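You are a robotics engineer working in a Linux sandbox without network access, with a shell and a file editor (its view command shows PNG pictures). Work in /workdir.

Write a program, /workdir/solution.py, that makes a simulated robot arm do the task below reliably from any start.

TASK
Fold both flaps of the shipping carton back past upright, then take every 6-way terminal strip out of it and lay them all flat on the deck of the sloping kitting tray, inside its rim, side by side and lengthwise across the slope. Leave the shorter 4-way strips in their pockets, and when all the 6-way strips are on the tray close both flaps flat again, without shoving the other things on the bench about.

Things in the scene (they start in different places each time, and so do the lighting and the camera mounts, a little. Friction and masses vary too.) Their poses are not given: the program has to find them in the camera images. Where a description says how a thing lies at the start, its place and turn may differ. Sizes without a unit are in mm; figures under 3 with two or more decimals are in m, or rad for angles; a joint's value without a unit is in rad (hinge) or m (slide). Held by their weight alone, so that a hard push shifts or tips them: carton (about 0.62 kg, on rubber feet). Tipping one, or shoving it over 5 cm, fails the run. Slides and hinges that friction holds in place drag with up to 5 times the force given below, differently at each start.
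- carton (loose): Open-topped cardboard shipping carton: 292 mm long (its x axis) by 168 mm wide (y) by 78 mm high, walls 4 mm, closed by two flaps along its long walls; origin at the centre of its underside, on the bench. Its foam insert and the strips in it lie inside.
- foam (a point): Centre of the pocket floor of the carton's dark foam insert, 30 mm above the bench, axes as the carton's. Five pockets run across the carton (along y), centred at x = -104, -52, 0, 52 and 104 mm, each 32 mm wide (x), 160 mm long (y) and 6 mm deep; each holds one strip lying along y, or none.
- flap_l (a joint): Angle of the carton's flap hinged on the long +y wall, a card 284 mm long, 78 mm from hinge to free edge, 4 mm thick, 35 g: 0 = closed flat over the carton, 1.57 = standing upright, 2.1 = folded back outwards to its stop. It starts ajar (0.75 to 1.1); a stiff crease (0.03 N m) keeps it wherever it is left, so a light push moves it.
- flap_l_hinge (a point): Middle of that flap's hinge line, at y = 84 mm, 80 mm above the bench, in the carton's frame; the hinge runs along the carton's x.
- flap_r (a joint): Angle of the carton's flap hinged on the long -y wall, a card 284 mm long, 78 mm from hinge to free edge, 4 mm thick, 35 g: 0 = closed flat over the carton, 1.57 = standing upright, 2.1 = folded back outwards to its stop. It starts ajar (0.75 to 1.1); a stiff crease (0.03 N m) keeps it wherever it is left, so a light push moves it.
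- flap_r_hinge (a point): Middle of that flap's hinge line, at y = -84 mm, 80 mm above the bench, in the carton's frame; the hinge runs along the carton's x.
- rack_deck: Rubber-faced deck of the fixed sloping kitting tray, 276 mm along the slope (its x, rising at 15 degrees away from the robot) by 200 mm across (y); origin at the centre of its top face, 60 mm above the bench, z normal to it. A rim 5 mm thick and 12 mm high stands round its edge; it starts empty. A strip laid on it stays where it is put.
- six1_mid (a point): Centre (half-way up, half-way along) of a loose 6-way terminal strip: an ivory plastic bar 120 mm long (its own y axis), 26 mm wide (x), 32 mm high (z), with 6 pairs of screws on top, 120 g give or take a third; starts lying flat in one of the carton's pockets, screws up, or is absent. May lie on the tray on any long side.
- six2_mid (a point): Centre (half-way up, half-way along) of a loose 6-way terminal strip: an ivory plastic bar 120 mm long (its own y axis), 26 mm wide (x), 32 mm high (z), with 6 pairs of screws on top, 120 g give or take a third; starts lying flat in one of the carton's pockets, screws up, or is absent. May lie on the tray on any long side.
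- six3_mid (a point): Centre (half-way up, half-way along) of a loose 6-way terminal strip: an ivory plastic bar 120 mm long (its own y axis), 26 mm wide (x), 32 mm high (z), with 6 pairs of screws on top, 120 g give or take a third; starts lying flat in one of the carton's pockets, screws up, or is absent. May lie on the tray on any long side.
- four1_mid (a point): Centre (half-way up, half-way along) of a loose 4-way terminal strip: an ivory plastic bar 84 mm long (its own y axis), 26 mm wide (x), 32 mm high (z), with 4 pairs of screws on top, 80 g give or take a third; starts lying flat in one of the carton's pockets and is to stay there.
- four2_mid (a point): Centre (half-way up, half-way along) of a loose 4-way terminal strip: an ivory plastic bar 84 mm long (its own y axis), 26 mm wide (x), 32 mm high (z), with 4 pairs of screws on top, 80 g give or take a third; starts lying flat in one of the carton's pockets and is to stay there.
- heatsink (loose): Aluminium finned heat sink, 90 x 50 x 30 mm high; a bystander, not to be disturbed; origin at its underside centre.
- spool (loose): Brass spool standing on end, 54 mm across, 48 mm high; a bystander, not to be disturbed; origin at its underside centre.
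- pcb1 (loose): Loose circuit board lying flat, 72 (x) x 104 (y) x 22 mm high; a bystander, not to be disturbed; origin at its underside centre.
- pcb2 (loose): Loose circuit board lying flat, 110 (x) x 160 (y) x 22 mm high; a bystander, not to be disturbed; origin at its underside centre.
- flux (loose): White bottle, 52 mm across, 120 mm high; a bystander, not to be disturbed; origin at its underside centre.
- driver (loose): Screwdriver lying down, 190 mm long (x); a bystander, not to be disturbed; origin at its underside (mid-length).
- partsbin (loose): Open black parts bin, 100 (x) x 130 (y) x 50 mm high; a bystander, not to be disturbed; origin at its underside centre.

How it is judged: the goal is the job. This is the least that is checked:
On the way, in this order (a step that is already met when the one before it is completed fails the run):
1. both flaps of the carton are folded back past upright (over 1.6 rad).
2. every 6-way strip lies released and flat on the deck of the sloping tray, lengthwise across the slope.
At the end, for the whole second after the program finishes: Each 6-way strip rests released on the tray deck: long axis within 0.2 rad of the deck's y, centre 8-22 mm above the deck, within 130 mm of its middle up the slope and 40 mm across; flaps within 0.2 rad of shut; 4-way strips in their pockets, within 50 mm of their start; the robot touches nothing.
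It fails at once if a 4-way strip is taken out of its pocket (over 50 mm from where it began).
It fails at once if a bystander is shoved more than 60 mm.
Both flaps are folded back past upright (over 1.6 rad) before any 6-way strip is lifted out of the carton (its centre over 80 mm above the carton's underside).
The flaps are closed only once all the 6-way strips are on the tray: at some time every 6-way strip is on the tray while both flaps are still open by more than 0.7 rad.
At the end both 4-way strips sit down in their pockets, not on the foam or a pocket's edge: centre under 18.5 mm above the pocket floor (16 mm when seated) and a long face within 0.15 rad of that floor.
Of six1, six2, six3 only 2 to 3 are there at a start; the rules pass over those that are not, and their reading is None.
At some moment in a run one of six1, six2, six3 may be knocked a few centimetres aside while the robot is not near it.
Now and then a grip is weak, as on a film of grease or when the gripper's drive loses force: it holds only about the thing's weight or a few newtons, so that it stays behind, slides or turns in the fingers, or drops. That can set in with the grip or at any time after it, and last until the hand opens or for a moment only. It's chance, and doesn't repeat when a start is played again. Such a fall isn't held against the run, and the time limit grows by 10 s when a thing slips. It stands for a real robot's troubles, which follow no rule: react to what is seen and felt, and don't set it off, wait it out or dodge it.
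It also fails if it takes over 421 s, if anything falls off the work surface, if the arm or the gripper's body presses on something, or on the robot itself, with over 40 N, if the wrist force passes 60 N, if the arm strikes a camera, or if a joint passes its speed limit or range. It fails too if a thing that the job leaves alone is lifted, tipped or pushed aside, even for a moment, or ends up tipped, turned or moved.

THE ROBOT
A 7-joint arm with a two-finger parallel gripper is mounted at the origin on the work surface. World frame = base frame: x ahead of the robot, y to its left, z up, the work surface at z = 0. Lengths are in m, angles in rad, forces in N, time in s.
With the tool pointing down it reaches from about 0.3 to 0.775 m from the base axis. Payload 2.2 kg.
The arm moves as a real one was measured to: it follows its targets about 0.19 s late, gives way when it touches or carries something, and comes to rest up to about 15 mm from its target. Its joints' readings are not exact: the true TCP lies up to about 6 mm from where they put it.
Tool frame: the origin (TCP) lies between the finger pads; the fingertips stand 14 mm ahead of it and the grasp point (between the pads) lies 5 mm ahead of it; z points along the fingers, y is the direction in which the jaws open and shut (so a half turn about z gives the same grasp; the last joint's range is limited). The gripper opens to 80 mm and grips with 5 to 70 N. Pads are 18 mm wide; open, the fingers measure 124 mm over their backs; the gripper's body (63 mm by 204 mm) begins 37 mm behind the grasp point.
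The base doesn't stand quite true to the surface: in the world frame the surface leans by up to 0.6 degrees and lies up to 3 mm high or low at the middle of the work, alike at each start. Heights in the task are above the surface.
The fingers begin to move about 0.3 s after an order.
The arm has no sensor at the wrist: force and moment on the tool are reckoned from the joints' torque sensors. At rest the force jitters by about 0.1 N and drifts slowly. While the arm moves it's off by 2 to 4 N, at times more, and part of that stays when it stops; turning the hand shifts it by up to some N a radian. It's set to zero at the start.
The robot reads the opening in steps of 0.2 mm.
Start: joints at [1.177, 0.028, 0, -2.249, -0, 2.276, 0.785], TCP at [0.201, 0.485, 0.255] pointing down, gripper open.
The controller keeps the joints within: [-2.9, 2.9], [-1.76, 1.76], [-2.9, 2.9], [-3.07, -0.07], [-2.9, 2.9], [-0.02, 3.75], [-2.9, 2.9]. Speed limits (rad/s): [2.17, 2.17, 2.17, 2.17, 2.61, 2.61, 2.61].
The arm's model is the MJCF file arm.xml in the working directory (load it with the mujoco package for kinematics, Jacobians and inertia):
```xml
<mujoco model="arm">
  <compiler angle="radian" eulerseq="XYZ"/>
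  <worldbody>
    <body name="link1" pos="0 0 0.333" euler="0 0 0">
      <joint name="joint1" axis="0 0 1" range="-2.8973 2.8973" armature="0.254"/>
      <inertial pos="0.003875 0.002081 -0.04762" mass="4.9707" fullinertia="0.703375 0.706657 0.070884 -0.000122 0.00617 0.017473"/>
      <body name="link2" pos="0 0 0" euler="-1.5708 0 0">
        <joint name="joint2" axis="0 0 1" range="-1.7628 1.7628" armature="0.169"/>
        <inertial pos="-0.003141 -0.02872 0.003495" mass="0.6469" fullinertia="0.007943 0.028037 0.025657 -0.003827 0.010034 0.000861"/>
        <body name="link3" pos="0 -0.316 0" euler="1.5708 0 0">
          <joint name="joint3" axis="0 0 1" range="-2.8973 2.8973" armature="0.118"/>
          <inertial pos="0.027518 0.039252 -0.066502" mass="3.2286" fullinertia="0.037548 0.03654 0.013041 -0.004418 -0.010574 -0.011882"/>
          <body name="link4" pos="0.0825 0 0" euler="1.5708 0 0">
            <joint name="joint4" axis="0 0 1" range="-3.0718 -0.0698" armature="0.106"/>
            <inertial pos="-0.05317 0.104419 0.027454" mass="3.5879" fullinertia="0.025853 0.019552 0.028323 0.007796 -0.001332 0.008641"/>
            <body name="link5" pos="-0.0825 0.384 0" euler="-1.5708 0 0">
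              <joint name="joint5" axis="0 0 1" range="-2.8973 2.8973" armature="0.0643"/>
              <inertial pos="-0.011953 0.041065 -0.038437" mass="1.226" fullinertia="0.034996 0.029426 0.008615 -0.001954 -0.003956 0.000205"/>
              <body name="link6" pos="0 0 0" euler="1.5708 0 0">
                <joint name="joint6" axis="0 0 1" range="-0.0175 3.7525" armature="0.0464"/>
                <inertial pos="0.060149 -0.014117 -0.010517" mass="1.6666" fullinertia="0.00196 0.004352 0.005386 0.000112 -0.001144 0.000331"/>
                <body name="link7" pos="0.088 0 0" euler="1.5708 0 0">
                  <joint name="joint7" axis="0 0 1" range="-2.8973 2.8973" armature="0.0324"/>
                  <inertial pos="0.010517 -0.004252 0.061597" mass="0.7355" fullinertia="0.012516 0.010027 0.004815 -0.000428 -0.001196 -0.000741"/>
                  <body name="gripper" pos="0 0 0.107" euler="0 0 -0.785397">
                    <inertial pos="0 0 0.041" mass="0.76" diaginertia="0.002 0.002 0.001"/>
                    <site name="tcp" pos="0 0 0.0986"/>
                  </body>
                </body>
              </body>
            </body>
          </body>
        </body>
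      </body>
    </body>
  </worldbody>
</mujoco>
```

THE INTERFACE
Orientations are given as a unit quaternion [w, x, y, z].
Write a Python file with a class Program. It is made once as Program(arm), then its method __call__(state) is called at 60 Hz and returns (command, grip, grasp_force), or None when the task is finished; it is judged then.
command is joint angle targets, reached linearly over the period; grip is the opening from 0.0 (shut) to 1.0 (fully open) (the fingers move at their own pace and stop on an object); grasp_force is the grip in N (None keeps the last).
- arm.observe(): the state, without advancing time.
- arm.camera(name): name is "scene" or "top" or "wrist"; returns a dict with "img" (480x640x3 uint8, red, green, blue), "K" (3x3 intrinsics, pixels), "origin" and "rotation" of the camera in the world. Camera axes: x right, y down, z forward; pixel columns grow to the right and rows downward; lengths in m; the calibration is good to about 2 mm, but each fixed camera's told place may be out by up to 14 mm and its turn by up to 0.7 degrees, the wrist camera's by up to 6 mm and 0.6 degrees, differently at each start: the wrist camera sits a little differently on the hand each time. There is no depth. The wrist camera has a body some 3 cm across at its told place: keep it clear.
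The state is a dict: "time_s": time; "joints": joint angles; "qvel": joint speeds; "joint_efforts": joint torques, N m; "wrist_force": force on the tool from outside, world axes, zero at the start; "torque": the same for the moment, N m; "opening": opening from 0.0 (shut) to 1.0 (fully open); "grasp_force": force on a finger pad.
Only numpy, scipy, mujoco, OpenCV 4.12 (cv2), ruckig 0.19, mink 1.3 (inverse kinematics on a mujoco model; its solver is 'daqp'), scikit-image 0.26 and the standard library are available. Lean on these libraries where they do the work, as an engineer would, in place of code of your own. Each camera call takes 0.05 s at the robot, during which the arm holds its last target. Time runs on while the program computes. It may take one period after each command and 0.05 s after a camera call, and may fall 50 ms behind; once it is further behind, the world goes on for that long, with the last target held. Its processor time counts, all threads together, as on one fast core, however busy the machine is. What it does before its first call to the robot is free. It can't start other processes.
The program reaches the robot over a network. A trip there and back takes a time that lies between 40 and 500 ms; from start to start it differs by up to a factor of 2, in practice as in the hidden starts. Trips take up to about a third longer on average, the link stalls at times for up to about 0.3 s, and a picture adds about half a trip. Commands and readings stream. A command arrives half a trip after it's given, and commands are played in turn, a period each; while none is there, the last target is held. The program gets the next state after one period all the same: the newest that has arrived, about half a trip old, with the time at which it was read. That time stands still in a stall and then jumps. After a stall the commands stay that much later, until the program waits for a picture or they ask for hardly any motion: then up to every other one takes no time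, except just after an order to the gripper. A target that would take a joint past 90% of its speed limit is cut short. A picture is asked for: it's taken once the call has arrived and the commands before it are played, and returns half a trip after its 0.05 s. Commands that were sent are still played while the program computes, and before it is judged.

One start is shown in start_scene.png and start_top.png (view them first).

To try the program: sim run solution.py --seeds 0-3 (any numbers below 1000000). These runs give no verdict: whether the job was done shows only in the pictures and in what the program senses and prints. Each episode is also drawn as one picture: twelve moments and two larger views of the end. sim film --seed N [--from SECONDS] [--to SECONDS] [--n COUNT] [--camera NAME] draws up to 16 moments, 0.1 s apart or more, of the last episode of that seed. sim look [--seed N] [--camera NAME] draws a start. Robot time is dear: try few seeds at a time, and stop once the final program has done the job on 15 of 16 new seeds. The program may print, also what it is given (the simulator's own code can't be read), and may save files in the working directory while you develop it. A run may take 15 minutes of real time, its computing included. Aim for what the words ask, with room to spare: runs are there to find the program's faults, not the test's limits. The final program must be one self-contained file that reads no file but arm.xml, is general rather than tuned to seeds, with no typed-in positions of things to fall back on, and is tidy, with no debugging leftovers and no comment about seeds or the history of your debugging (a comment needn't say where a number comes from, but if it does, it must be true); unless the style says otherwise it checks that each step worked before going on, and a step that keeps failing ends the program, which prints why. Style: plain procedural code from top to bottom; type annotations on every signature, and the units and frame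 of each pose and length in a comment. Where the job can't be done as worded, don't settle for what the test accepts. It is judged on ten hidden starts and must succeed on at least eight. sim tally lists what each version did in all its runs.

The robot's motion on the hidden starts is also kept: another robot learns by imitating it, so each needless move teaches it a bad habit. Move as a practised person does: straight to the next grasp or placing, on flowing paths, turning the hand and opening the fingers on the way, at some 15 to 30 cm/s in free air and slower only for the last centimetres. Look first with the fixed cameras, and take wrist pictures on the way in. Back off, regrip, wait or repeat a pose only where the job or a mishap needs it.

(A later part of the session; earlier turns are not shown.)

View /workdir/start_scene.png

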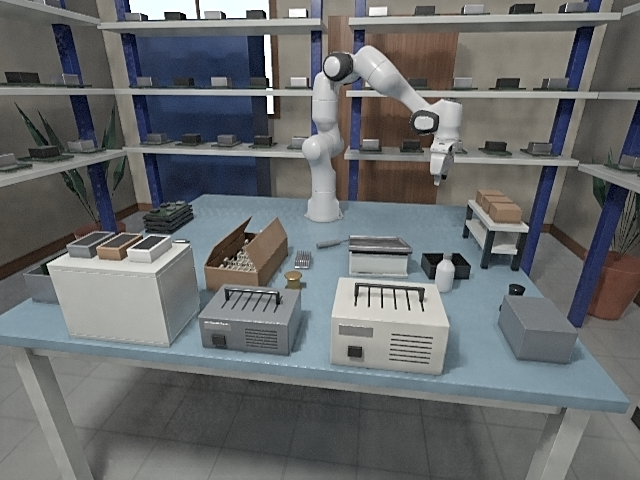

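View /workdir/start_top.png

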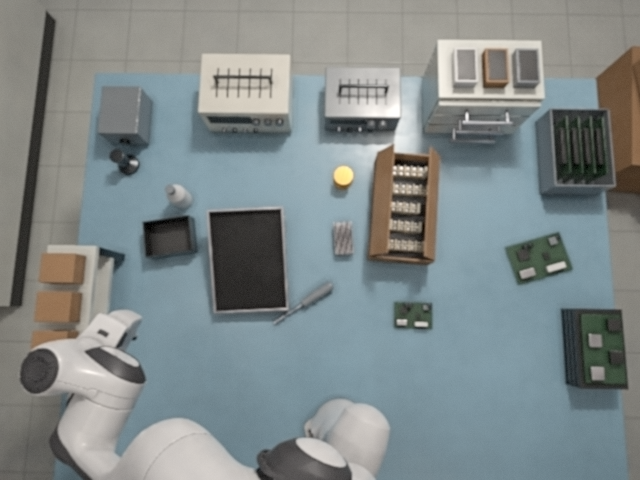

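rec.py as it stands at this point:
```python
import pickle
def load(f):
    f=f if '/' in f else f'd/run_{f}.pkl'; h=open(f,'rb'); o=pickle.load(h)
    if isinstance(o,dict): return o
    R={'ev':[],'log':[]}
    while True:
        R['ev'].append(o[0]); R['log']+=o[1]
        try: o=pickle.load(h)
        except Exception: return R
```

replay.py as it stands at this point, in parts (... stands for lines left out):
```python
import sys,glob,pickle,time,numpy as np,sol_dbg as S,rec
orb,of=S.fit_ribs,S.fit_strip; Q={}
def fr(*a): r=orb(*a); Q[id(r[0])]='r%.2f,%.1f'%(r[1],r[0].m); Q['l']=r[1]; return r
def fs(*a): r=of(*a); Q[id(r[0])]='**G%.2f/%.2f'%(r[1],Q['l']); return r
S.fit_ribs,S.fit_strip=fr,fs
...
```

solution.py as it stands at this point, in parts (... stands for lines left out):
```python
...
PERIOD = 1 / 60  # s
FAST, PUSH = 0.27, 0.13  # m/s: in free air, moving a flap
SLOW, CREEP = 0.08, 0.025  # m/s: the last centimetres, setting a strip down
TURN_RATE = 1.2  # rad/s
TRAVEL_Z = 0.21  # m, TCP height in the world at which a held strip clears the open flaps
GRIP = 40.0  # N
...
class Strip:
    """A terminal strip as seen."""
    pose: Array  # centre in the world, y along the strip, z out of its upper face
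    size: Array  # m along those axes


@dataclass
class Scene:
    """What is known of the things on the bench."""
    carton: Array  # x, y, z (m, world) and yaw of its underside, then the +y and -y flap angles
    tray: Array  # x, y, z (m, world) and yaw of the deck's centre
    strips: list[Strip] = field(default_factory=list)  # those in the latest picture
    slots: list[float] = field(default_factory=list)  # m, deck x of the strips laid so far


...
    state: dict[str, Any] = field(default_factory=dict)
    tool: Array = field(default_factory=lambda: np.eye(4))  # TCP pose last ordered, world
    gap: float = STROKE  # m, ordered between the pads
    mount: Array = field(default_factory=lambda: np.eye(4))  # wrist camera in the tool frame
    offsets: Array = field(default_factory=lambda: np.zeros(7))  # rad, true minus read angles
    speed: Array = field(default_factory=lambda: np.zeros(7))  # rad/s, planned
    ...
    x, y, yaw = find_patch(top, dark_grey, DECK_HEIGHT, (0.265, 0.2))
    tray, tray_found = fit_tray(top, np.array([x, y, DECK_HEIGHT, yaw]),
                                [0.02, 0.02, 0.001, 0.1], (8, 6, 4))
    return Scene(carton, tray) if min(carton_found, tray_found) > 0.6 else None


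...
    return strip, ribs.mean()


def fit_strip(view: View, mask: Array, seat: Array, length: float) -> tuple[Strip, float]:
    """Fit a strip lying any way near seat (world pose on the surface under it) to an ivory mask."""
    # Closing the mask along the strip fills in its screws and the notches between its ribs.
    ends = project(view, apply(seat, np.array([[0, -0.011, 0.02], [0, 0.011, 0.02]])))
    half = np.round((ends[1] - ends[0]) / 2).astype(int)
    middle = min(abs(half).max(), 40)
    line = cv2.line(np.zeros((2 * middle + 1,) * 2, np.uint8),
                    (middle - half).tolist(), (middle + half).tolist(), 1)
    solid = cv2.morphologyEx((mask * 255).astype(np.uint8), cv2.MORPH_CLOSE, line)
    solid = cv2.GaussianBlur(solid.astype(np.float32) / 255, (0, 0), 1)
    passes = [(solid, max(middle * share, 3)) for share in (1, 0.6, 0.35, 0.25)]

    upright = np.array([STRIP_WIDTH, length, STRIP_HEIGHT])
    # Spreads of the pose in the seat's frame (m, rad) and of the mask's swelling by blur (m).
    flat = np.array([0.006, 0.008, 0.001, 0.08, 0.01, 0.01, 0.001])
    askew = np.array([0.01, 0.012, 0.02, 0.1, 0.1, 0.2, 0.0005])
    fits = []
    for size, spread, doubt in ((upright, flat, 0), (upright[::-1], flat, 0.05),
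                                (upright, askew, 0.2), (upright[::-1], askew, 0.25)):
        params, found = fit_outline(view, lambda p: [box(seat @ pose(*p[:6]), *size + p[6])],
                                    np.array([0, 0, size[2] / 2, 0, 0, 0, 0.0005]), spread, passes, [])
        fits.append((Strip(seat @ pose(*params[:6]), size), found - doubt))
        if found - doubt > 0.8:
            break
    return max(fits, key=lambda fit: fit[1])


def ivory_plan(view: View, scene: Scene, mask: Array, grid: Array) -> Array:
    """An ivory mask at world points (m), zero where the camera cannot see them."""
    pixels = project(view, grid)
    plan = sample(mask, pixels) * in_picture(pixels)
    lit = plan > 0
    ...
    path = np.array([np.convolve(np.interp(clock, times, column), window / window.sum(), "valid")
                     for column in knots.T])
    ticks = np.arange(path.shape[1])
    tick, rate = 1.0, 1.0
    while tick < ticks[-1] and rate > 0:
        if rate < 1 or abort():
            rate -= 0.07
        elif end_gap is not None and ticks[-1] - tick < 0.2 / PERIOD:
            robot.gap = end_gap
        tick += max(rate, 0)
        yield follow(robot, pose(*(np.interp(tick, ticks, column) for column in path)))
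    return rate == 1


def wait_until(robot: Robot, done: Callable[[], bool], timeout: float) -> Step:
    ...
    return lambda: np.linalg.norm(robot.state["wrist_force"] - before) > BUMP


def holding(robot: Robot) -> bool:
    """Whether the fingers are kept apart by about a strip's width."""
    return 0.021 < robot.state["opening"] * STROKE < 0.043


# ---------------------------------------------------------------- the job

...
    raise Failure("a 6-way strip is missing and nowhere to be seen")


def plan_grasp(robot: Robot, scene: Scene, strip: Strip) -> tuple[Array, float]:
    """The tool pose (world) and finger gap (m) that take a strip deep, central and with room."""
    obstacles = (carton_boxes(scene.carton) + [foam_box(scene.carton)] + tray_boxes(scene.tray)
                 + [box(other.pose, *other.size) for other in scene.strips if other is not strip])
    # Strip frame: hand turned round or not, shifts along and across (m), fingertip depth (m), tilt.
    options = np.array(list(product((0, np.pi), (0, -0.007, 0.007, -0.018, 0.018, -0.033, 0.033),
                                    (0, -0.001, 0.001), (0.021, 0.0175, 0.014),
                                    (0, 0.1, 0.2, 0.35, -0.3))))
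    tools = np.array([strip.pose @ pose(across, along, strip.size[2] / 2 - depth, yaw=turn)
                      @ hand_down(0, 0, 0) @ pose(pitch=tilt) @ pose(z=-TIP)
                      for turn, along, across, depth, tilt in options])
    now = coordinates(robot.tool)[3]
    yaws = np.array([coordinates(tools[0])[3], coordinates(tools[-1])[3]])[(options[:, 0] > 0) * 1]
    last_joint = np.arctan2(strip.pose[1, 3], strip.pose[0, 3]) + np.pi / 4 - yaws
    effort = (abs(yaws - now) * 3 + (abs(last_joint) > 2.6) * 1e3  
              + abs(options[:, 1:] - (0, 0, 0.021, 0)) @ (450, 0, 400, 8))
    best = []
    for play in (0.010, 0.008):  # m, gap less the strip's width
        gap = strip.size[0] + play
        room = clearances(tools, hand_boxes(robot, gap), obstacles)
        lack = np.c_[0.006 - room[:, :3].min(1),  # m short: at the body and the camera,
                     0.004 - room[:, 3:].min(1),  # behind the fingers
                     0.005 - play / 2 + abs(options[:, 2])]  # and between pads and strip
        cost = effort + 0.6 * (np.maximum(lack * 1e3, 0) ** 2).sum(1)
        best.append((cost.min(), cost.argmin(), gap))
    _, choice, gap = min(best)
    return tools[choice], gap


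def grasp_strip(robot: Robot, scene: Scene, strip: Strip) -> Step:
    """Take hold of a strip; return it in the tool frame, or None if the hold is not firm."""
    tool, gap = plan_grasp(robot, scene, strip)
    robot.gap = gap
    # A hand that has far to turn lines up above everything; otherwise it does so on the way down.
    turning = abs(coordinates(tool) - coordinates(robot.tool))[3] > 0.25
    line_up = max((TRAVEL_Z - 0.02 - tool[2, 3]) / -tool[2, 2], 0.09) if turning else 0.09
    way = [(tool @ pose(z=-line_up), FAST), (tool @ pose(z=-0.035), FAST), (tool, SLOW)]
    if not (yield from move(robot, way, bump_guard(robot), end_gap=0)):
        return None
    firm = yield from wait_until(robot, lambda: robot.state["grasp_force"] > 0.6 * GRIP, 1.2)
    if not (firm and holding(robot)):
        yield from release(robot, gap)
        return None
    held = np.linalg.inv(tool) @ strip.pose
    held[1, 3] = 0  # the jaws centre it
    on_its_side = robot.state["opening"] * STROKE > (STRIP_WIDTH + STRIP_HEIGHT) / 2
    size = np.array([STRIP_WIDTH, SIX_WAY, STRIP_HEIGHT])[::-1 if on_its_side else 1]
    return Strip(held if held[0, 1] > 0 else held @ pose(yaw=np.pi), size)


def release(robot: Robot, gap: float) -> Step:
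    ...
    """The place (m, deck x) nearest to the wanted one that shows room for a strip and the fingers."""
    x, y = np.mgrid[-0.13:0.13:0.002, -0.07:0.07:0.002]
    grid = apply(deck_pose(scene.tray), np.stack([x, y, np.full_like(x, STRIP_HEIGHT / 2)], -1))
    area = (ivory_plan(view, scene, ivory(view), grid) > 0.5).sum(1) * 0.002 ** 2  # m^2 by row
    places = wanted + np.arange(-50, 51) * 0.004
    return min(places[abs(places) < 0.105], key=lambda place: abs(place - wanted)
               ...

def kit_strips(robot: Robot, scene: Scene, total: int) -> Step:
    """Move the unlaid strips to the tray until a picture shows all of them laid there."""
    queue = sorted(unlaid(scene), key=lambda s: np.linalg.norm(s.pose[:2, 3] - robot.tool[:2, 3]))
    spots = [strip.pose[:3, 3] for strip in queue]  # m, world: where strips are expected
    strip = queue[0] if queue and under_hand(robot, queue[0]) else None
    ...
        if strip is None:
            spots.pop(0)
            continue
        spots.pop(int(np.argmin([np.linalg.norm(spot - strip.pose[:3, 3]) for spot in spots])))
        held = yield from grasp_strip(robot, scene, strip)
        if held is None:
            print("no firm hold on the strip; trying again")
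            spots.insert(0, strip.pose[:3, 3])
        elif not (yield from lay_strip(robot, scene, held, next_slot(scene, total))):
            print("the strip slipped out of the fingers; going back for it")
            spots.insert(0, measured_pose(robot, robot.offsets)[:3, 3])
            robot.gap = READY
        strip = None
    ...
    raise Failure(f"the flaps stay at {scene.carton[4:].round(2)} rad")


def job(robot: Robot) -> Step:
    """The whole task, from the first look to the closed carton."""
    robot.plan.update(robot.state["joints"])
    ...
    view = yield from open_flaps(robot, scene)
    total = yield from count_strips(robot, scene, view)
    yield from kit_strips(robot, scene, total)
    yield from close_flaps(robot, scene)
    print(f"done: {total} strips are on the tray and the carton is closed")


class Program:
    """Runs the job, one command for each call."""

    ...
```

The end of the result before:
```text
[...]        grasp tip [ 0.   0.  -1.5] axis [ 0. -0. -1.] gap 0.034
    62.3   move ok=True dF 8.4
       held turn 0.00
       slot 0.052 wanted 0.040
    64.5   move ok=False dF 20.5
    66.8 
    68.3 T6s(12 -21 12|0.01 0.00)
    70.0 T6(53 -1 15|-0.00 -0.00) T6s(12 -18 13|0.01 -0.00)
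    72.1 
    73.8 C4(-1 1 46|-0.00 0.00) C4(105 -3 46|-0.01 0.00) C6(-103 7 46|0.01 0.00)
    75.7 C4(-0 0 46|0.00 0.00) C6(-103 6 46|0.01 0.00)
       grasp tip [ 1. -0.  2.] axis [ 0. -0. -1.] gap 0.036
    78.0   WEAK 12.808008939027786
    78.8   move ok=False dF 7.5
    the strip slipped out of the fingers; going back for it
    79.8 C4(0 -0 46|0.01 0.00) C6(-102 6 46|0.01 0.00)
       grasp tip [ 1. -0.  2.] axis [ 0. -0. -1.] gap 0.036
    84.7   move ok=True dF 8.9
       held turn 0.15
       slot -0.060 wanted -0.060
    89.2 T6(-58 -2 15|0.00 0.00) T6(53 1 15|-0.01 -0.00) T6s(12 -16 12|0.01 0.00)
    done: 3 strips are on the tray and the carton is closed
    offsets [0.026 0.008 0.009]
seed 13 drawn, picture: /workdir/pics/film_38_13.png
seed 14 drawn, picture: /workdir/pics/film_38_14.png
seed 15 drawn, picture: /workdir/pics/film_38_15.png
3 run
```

```bash
cd /workdir; cat > multi.py <<'E'
import sys,numpy as np,cv2,solution as S,rec,viz
L=[]; mask='m' in sys.argv
for a in sys.argv[1:]:
    if a=='m': continue
    f,*ts=a.split(','); ev=[e for e in rec.load(f)['ev'] if e[0]=='strips']
    for t in ts:
        d=min(ev,key=lambda e:abs(e[1]-float(t)))[2]; v=S.View(**d[0]); im=v.img.copy() if not mask else np.dstack([S.ivory(v)*255]*3).astype(np.uint8)
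        viz.wire(im,v,[S.box(s.pose,*s.size) for s in S.find_strips(v,S.Scene(d[1],d[2]),d[3])],(0,255,0)); cv2.putText(im,f+' '+t,(5,20),0,.7,(255,0,0),2); L.append(im)
n=4 if len(L)>9 else 3; L+=[L[0]*0]*(-len(L)%n)
M=np.vstack([np.hstack(L[i:i+n]) for i in range(0,len(L),n)]); cv2.imwrite('m.png',cv2.resize(M,None,fx=3/n,fy=3/n,interpolation=cv2.INTER_AREA)[...,::-1])
E
A="bab058,17.2,19,49.2,64.8,101.8 adfaef,16.1,17.7,21,32.6,48 18b24f,15.2,16.7,20.2,21.8,35.4,89.2"; python multi.py $A m; cp m.png m2.png; python multi.py $A; python - <<'E'
import rec,numpy as np
np.set_printoptions(precision=2,suppress=True,linewidth=150)
for f in ('bab058','adfaef','18b24f'):
    L=rec.load(f)['log']; v=np.array([l[0]['qvel'] for l in L]); n=abs(v).max(1)
    for i in range(len(L)):
        if n[i]>1.4 and n[i]>=n[max(0,i-40):i+40].max(): print(f,L[i][0]['time_s'],v[i],L[i][0]['joints'])
E
```

View /workdir/m.png

View /workdir/m2.png

```text
bab058 21.8083 [ 0.01  1.1  -0.53  0.71 -2.23 -0.    1.82] [-0.57  0.05  0.41 -2.71 -1.    2.94  2.05]
bab058 24.4583 [ 0.46 -1.18 -0.02 -0.64  2.14 -0.52 -1.77] [-0.14 -0.    0.   -2.73 -0.98  2.94  2.02]
bab058 25.8917 [ 0.34  0.24  0.    0.35  1.53 -0.12 -2.04] [ 0.4  -0.02 -0.14 -2.61  0.15  2.98 -0.08]
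bab058 50.5 [ 0.15 -0.1  -0.11 -0.48 -0.99  0.71  1.97] [ 0.37  0.06 -0.02 -2.45 -0.15  2.7   0.12]
bab058 53.1 [-0.24  0.04  0.19  0.31  0.94 -0.75 -1.94] [ 0.51  0.06 -0.15 -2.42 -0.14  2.63 -0.01]
bab058 55.0083 [ 0.09 -0.03 -0.05 -0.38 -1.02  0.67  1.97] [ 0.43  0.05 -0.08 -2.46 -0.15  2.71  0.12]
bab058 57.625 [-0.25  0.06  0.2   0.38  0.96 -0.79 -2.01] [ 0.53  0.04 -0.17 -2.44 -0.13  2.64 -0.  ]
bab058 59.5667 [ 0.08 -0.06 -0.03 -0.4  -0.98  0.69  1.95] [ 0.45  0.05 -0.09 -2.46 -0.14  2.7   0.1 ]
bab058 64.025 [-0.37  0.23  0.26  0.58  0.83 -0.91 -2.05] [ 0.66  0.03 -0.3  -2.42 -0.08  2.58 -0.08]
bab058 65.925 [ 0.08 -0.22 -0.   -0.69 -0.75  1.02  1.83] [ 0.52  0.08 -0.17 -2.39 -0.06  2.61 -0.12]
bab058 68.6167 [-0.26 -0.    0.23  0.28  0.94 -0.82 -1.82] [ 0.55  0.07 -0.18 -2.4  -0.14  2.61 -0.07]
bab058 70.3917 [ 0.05  0.03 -0.06 -0.4  -1.05  0.83  1.62] [ 0.47  0.06 -0.11 -2.46 -0.17  2.71 -0.02]
bab058 74.6167 [ 0.09  0.   -0.07 -0.5  -1.09  1.03  1.79] [ 0.46  0.07 -0.1  -2.43 -0.14  2.68 -0.08]
adfaef 22.05 [ 0.37  0.24  0.04  0.21 -0.69 -0.09  2.03] [-0.25 -0.03  0.   -2.48 -0.19  2.45 -0.72]
18b24f 24.2583 [-0.16 -0.03 -0.05  0.19  1.9  -0.18 -2.27] [ 0.36  0.32 -0.22 -2.58  1.9   3.05 -1.69]
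18b24f 25.7083 [-1.28 -1.29  1.02 -0.22 -2.2  -0.47  1.86] [ 0.21 -0.24 -0.1  -2.95  0.97  3.07 -0.92]
18b24f 28.9 [-0.35  0.66  0.44  0.49  2.24 -0.29 -2.  ] [ 0.66  0.21 -0.52 -2.69  1.47  3.01 -1.44]
18b24f 31.0083 [-1.66 -1.01  1.21 -0.16 -2.27 -0.89  1.63] [ 0.13 -0.36 -0.1  -2.98  0.83  2.99 -0.91]
18b24f 33.375 [ 0.56 -0.08 -0.28 -0.   -1.44  0.07  1.56] [-0.57  0.2  -0.05 -2.11  0.22  2.31 -1.53]
18b24f 36.475 [ 0.07  0.71  0.23 -0.11  2.11  0.99 -1.56] [-0.53  0.02 -0.04 -2.67  0.4   2.88 -1.52]
```

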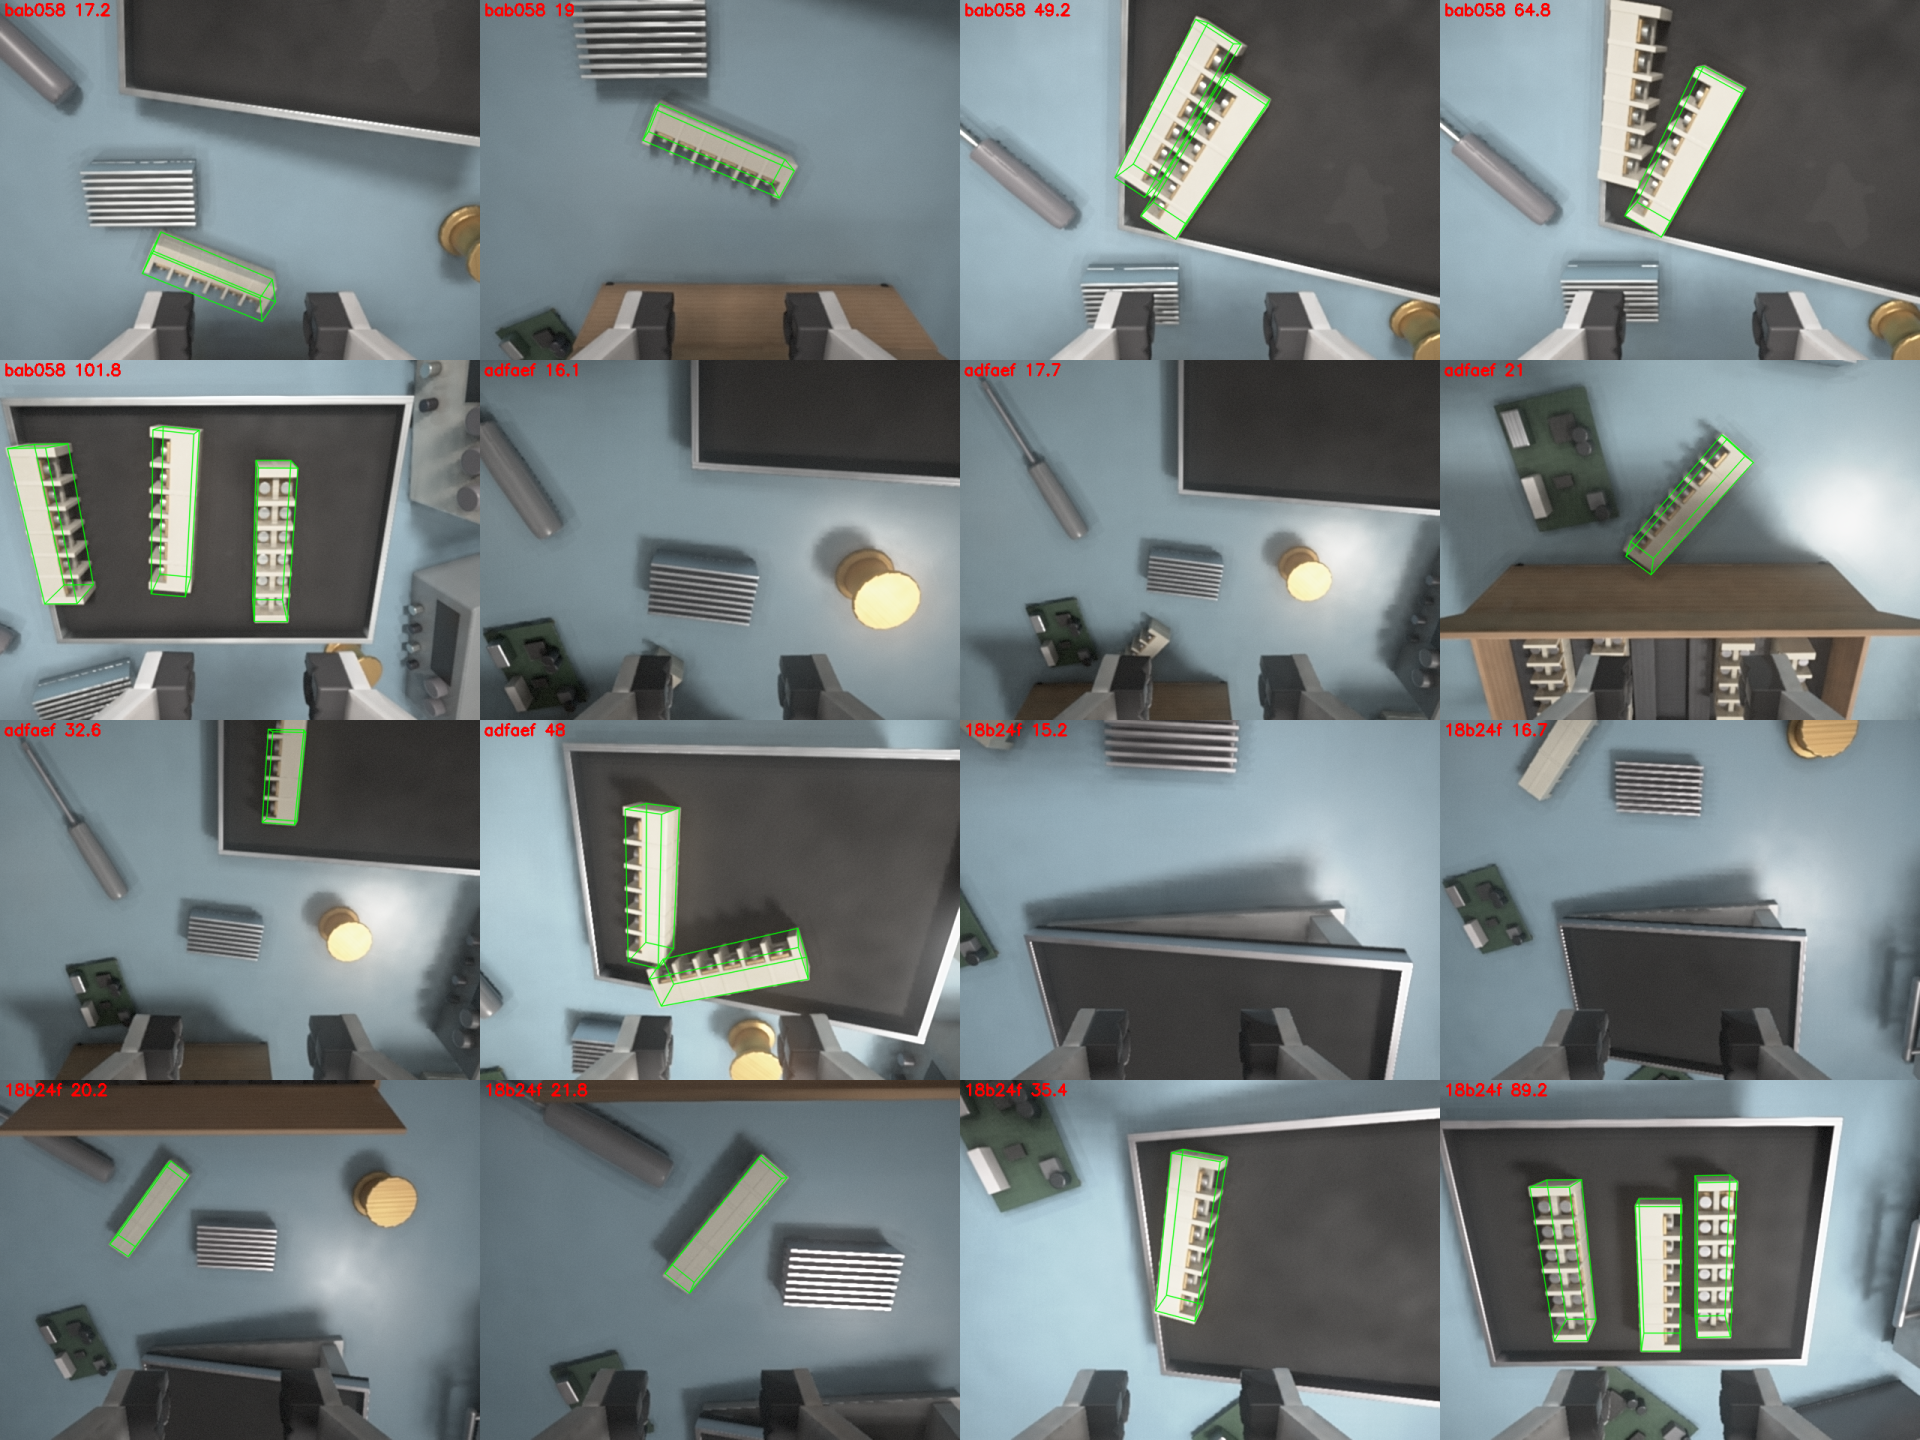

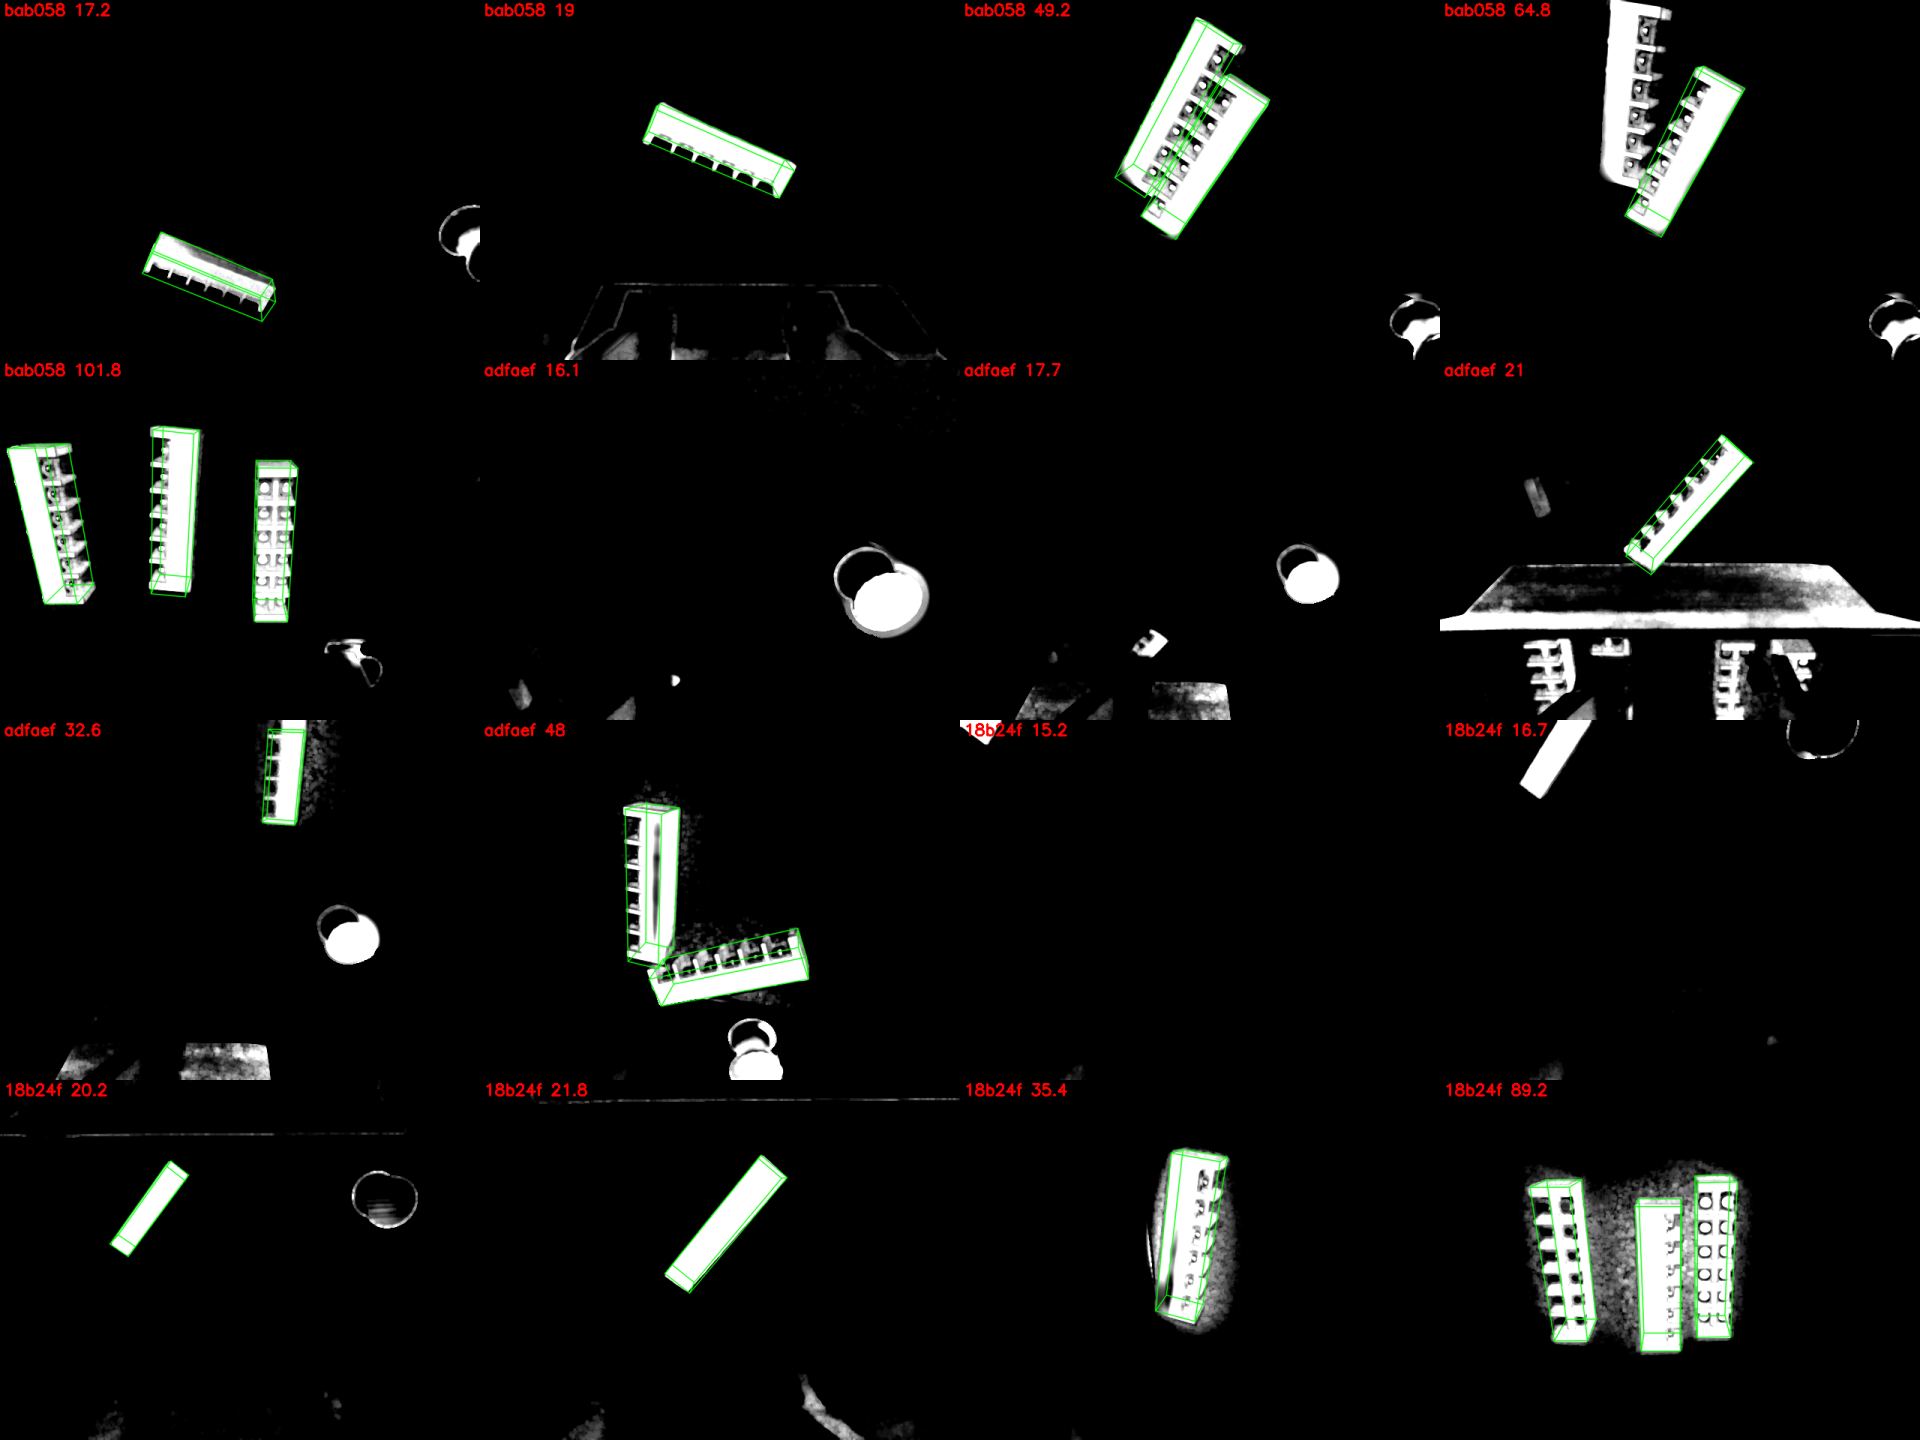

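```bash
cd /workdir; python - <<'E'
s=open('solution.py').read()
def rep(a,b):
    global s
    assert s.count(a)==1,(s.count(a),a); s=s.replace(a,b)
rep('''    size: Array  # m along those axes
''','''    size: Array  # m along those axes
    rough: bool = False  # located by its outline only, not by its ribs
''')
a=s.index("def fit_strip"); b=s.index("def ivory_plan")
s=s[:a]+'''def fit_strip(view: View, mask: Array, seat: Array, length: float) -> tuple[Strip, float]:
    """Fit a strip lying any way near seat (world pose on the surface under it) by its outline."""
    # Closing an image along the strip fills in its screws and the notches between its ribs.
    ends = project(view, apply(seat, np.array([[0, -0.011, 0.02], [0, 0.011, 0.02]])))
    half = np.round((ends[1] - ends[0]) / 2).astype(int)
    middle = min(abs(half).max(), 40)
    line = cv2.line(np.zeros((2 * middle + 1,) * 2, np.uint8),
                    (middle - half).tolist(), (middle + half).tolist(), 1)
    r, _, b = colours(view)
    warmth = (2 * r - b).clip(0, 255) * (1 - cardboard(view))  # has truer edges than the mask
    solid, warmth = (cv2.morphologyEx(image.astype(np.uint8), cv2.MORPH_CLOSE, line) / scale
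                     for image, scale in ((mask * 255, 255), (warmth, 100)))
    passes = [(image, max(middle * share, 3))
              for image, share in ((solid, 1), (solid, 0.6), (warmth, 0.35), (warmth, 0.25))]

    upright = np.array([STRIP_WIDTH, length, STRIP_HEIGHT])
    # Spreads of the pose in the seat's frame (m, rad) and of the outline's swelling by blur (m).
    flat = np.array([0.006, 0.008, 0.001, 0.08, 0.01, 0.01, 0.001])
    askew = np.array([0.01, 0.012, 0.02, 0.1, 0.1, 0.2, 0.0005])
    fits = []
    for size, (spread, doubt) in product((upright, upright[::-1]), ((flat, 0), (askew, 0.2))):
        params, found = fit_outline(view, lambda p: [box(seat @ pose(*p[:6]), *size + p[6])],
                                    np.array([0, 0, size[2] / 2, 0, 0, 0, 0]), spread, passes, [])
        lowest = params[2] - size[2] / 2 - abs(np.sin(params[5])) * length / 2  # m, seat frame
        if lowest > -0.006:
            fits.append((Strip(seat @ pose(*params[:6]), size, rough=True), found - doubt))
    return max(fits, key=lambda fit: fit[1], default=(Strip(seat, upright), 0.0))


'''+s[b:]
# pacing
rep('''    tick, rate = 1.0, 1.0
    while tick < ticks[-1] and rate > 0:
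        if rate < 1 or abort():
            rate -= 0.07
        elif end_gap is not None and ticks[-1] - tick < 0.2 / PERIOD:
            robot.gap = end_gap
        tick += max(rate, 0)
        yield follow(robot, pose(*(np.interp(tick, ticks, column) for column in path)))
    return rate == 1
''','''    tick, pace, brake = 1.0, 1.0, 1.0
    while tick < ticks[-1] and brake > 0:
        if brake < 1 or abort():
            brake -= 0.07
        elif end_gap is not None and ticks[-1] - tick < 0.2 / PERIOD:
            robot.gap = end_gap
        # The path slows down wherever a joint would have to hurry.
        pace = np.clip(pace + 0.1 * (1 - abs(robot.speed).max() / JOINT_SPEED), 0.1, 1)
        tick += pace * max(brake, 0)
        yield follow(robot, pose(*(np.interp(tick, ticks, column) for column in path)))
    return brake == 1
''')
rep("TURN_RATE = 1.2  # rad/s","TURN_RATE, JOINT_SPEED = 1.1, 1.2  # rad/s, of the hand and of any joint")
# grasp planning
a=s.index("def plan_grasp"); b=s.index("def grasp_strip")
s=s[:a]+'''def plan_grasp(robot: Robot, scene: Scene, strip: Strip) -> tuple[Array, float]:
    """The tool pose (world) and finger gap (m) that take a strip deep, central and with room."""
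    bench = box(pose(*scene.carton[:2], scene.carton[2] - 0.05), 3, 3, 0.1)
    obstacles = (carton_boxes(scene.carton) + tray_boxes(scene.tray) + [foam_box(scene.carton), bench]
                 + [box(other.pose, *other.size) for other in scene.strips if other is not strip])
    # In the strip's frame: the hand's turn, its shifts (m), the fingertips' depth (m) and its tilt.
    if strip.rough:
        options = product((0, np.pi), (0, -0.015, 0.015, -0.033, 0.033, -0.048, 0.048), (0,),
                          (0.018, 0.013), (0, 0.2, -0.2, 0.35))
        plays = (0.022, 0.015, 0.01)  # m, gap less the strip's width
    else:
        options = product((0, np.pi), (0, -0.007, 0.007, -0.02, 0.02, -0.035, 0.035),
                          (0, -0.001, 0.001), (0.021, 0.0175, 0.014), (0, 0.1, 0.2))
        plays = (0.01, 0.008)
    options = np.array(list(options))
    tools = np.array([strip.pose @ pose(across, along, strip.size[2] / 2 - depth, yaw=turn)
                      @ hand_down(0, 0, 0) @ pose(pitch=tilt) @ pose(z=-TIP)
                      for turn, along, across, depth, tilt in options])
    yaws = np.where(options[:, 0] == 0, coordinates(tools[0])[3], coordinates(tools[-1])[3])
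    last_joint = np.arctan2(strip.pose[1, 3], strip.pose[0, 3]) + np.pi / 4 - yaws
    effort = (abs(yaws - coordinates(robot.tool)[3]) * 3 + (abs(last_joint) > 2.6) * 1e4
              + abs(options[:, 1:] - (0, 0, 0.021, 0)) @ (450, 0, 400, 8))
    best = []
    for play in plays:
        gap = strip.size[0] + play
        room = clearances(tools, hand_boxes(robot, gap), obstacles)
        lack = np.c_[0.006 - room[:, :3].min(1),  # m too little room for the body and the camera,
                     0.004 - room[:, 3:].min(1),  # behind the fingers
                     (plays[0] - play) / 2 + abs(options[:, 2])]  # and between pads and strip
        cost = effort + 0.6 * (np.maximum(lack * 1e3, 0) ** 2).sum(1)
        best.append((cost.min(), cost.argmin(), gap))
    _, choice, gap = min(best)
    return tools[choice], gap


'''+s[b:]
rep("(tool @ pose(z=-0.035), FAST), (tool, SLOW)]","(tool @ pose(z=-0.035), FAST),\n           (tool, SLOW / 2 if strip.rough else SLOW)]")
rep('''    held = np.linalg.inv(tool) @ strip.pose
    held[1, 3] = 0  # the jaws centre it
''','')
rep('''    return Strip(held if held[0, 1] > 0 else held @ pose(yaw=np.pi), size)
''','''    held = np.linalg.inv(tool) @ strip.pose @ pose(z=(size[2] - strip.size[2]) / 2)
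    held[1, 3] = 0  # the jaws centre it
    return Strip(held if held[0, 1] > 0 else held @ pose(yaw=np.pi), size)
''')
rep("    area = (ivory_plan(view, scene, ivory(view), grid) > 0.5).sum(1) * 0.002 ** 2  # m^2 by row",
"    bright = ivory(view) * (view.img[..., 1] > 110)\n    area = (ivory_plan(view, scene, bright, grid) > 0.5).sum(1) * 0.002 ** 2  # m^2 by row")
# where it was lost
rep('''def holding(robot: Robot) -> bool:
    """Whether the fingers are kept apart by about a strip's width."""
    return 0.021''','''def holding(robot: Robot) -> bool:
    """Whether the fingers are kept apart by about a strip's width; notes where they last felt it."""
    if robot.state["grasp_force"] > 1:
        robot.last_felt = measured_pose(robot, robot.offsets)[:3, 3]
    return 0.021''')
rep('''    mount: Array''','''    last_felt: Array = field(default_factory=lambda: np.zeros(3))  # m, world: TCP at the last grip
    mount: Array''')
rep("spots.insert(0, measured_pose(robot, robot.offsets)[:3, 3])","spots.insert(0, robot.last_felt)")
rep('''        spots.pop(int(np.argmin([np.linalg.norm(spot - strip.pose[:3, 3]) for spot in spots])))
''','''        apart = np.linalg.norm(np.array(spots)[:, :2] - strip.pose[:2, 3], axis=1)
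        spots.pop(apart.argmin() if apart.min() < 0.02 else 0)
''')
# last check
rep('''def job(robot''','''def strips_in_place(robot: Robot, scene: Scene, laid: list[Strip]) -> bool:
    """Whether the overhead camera shows no bare deck where strips were laid."""
    top = take_picture(robot, "top")
    top.pose[:3, 3] += scene.top_error
    green = cv2.GaussianBlur(top.img[..., 1].astype(np.float32), (0, 0), 1.5)
    deck = apply(deck_pose(scene.tray), np.mgrid[-0.12:0.12:0.01, -0.08:0.08:0.01, 0:1].T)
    along = np.array([[0, -0.045, 0.016], [0, 0, 0.016], [0, 0.045, 0.016]])  # m, strip frame
    tops = np.array([apply(strip.pose, along) for strip in laid])
    bare = np.percentile(sample(green, project(top, deck)), 30)
    return sample(green, project(top, tops)).min() > 1.25 * bare


def job(robot''')
rep('''    yield from close_flaps(robot, scene)
''','''    yield from close_flaps(robot, scene)
    if not strips_in_place(robot, scene):
        print("a strip has moved on the tray; going back to look")
        yield from kit_strips(robot, scene, total)
''')
rep("scene: Scene, laid: list[Strip]) -> bool","scene: Scene) -> bool")
rep("for strip in laid])","for strip in scene.strips if is_laid(scene, strip)])")
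rep('''    strips: list[Strip] = field(default_factory=list)  # those in the latest picture
''','''    overhead: Array  # m, world: where the overhead camera put the deck's centre
    strips: list[Strip] = field(default_factory=list)  # those in the latest search
''')
rep("top.pose[:3, 3] += scene.top_error","top.pose[:3, 3] += scene.tray[:3] - scene.overhead")
rep("return Scene(carton, tray) if","return Scene(carton, tray, tray[:3].copy()) if")
rep('''    queue = sorted(unlaid(scene), key=lambda s: np.linalg.norm(s.pose[:2, 3] - robot.tool[:2, 3]))''','''    queue = sorted((s for s in unlaid(scene) if over_carton(scene, s.pose[:3, 3])),
                   key=lambda s: np.linalg.norm(s.pose[:2, 3] - robot.tool[:2, 3]))''')
open('solution.py','w').write(s)
E
sed -i 's/S.Scene(d\[1\],d\[2\])/S.Scene(d[1],d[2],0)/' multi.py replay.py; sed -i "s/sol_dbg as S/solution as S/; s/'r%.2f,%.1f'%(r\[1\],r\[0\].m)/'r%.2f'%r[1]/" replay.py
export OMP_NUM_THREADS=1; python replay.py bab058 adfaef 18b24f | grep -E "G|^[0-9a-f]{6}$"
python - <<'E'
import rec,glob,numpy as np,cv2,solution as S
for f in sorted(glob.glob('d/run_*')):
    ev=rec.load(f)['ev']
    if ev[-1][0]!='end': continue
    d=[e for e in ev if e[0]=='strips'][-1][2]; over=[e for e in ev if e[0]=='tray'][0][2][1]
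    sc=S.Scene(d[1],d[2],over[:3]); top=S.View(**ev[-1][2][0]); top.pose[:3,3]+=sc.tray[:3]-over[:3]
    green = cv2.GaussianBlur(top.img[..., 1].astype(np.float32), (0, 0), 1.5)
    deck = S.apply(S.deck_pose(sc.tray), np.mgrid[-0.12:0.12:0.01, -0.08:0.08:0.01, 0:1].T)
    along = np.array([[0, -0.045, 0.016], [0, 0, 0.016], [0, 0.045, 0.016]])
    tops=np.array([S.apply(p,along) for p,_ in d[4]]); bare=np.percentile(S.sample(green,S.project(top,deck)),30)
    print(f,round(bare),(S.sample(green,S.project(top,tops))/bare).round(1).ravel(),(S.sample(green,S.project(top,tops+[.025,0,0]))/bare).round(1).ravel())
E
```

```text
bab058
17.2 0.08 C6s(-28.1 229 13|-1.15)**G0.90/0.31
19.0 0.08 C6s(-28.0 228 13|-1.16)**G1.00/0.38
34.5 0.08 T6s(-53.3 -6 12|-0.01)**G1.00/0.49
47.8 0.15 T6(-72.8 -28 15|0.43)**G0.57/0.36 T6s(-92.6 3 12|0.43)**G0.66/0.44
49.2 0.16 T6s(-72.7 -29 13|0.43)**G0.74/0.40 T6s(-94.0 2 13|0.43)**G0.63/0.46
53.8 0.17 T6s(-72.7 -28 12|0.43)**G0.73/0.39 T6s(-93.6 4 13|0.42)**G0.62/0.40
58.3 0.18 T6s(-72.6 -27 12|0.42)**G0.78/0.40 T6s(-93.8 4 12|0.42)**G0.60/0.39
64.8 0.22 T6s(-73.6 -25 12|0.34)**G1.00/0.45
69.2 0.17 T6s(-71.1 -27 12|0.20)**G0.98/0.43
73.5 0.14 T6s(-65.7 -27 12|0.20)**G0.97/0.42
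85.9 0.17 T6s(-117.1 7 12|0.01)**G1.00/0.23 T6s(-25.8 17 12|0.11)**G0.88/0.52
101.8 0.22 T6(46.8 -4 15|0.01)r0.92 T6s(-119.2 9 10|-0.03)**G0.80/0.19 T6s(-26.7 19 12|0.11)**G0.80/0.51
adfaef
19.1 0.11 C6(8.2 136 16|0.71)**G0.83/0.44
21.0 0.10 C6(14.5 144 16|0.70)**G0.89/0.41
32.6 0.17 T4s(-72.4 -17 13|0.01)**G0.85/0.46
36.2 0.22 T6s(-71.7 0 13|0.01)**G1.00/0.54
48.0 0.30 T6s(-11.6 -62 12|1.16)**G0.84/0.24 T6s(-75.2 1 13|0.06)**G0.95/0.52
62.5 0.37 T6s(-116.7 33 12|-0.01)**G0.98/0.46 T6s(-16.2 4 13|-0.02)**G0.91/0.54
82.0 0.31 T6(33.2 -2 15|0.02)r0.98 T6s(-117.0 32 13|-0.00)**G1.00/0.52 T6s(-16.4 3 12|-0.02)**G0.90/0.53
18b24f
20.2 0.08 C6(-74.9 -206 16|0.69)**G0.90/0.35
21.8 0.08 C6(-68.8 -203 14|0.69)**G0.80/0.34
26.9 0.09 C6(-59.6 -203 15|0.64)**G0.80/0.34
33.9 0.19 T6(-103.5 20 16|0.22)**G0.85/0.46
35.4 0.11 T6s(-105.0 21 12|0.22)**G0.98/0.53
45.3 0.08 T6s(14.4 -18 12|0.02)**G0.97/0.43
46.8 0.11 T6s(14.5 -16 12|0.02)**G0.98/0.49
68.3 0.20 T6s(12.1 -19 12|0.02)**G0.98/0.47
70.0 0.22 T6(53.5 -1 15|-0.00)r0.88 T6s(11.9 -17 12|0.02)**G0.98/0.53
89.2 0.26 T6(-58.3 -2 15|0.00)r0.93 T6(53.1 1 15|-0.01)r0.97 T6s(12.4 -16 13|0.01)**G1.00/0.54
d/run_18b24f.pkl 63 [2.2 2.4 2.2 2.1 2.3 2.2 2.8 2.7 2.8] [1.1 1.1 1.1 0.9 0.9 1.  1.2 1.1 1.4]
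d/run_6b85ad.pkl 70 [1.6 1.5 1.5 2.3 2.4 2.3] [1.9 2.  2.  0.8 0.8 0.6]
d/run_8f98ec.pkl 35 [3.8 4.1 3.5 3.3 3.7 3.4 3.4 4.  3.5] [1.2 1.2 1.2 0.8 0.8 0.8 0.9 0.7 0.9]
d/run_adfaef.pkl 38 [3.8 3.8 3.7 3.7 3.7 3.7 2.7 3.1 2.8] [1.  1.  0.9 0.5 0.5 0.6 0.9 1.  1. ]
d/run_b366a2.pkl 59 [1.5 2.3 2.1 3.4 3.3 3.3 1.7 2.3 2.1 3.2 3.2 2.8 2.1 3.  3.3] [0.5 1.  1.1 3.3 3.2 3.3 0.9 1.6 2.2 2.9 2.8 2.5 3.2 3.4 3.4]
d/run_bab058.pkl 56 [2.9 2.8 2.7 2.8 2.8 2.8 2.3 2.4 2.3] [1.  1.1 0.9 1.1 1.1 1.2 1.  1.  1. ]
d/run_c3553d.pkl 34 [2.4 2.7 2.4 2.6 2.7 2.6] [0.8 0.9 0.9 0.8 0.7 0.8]
```

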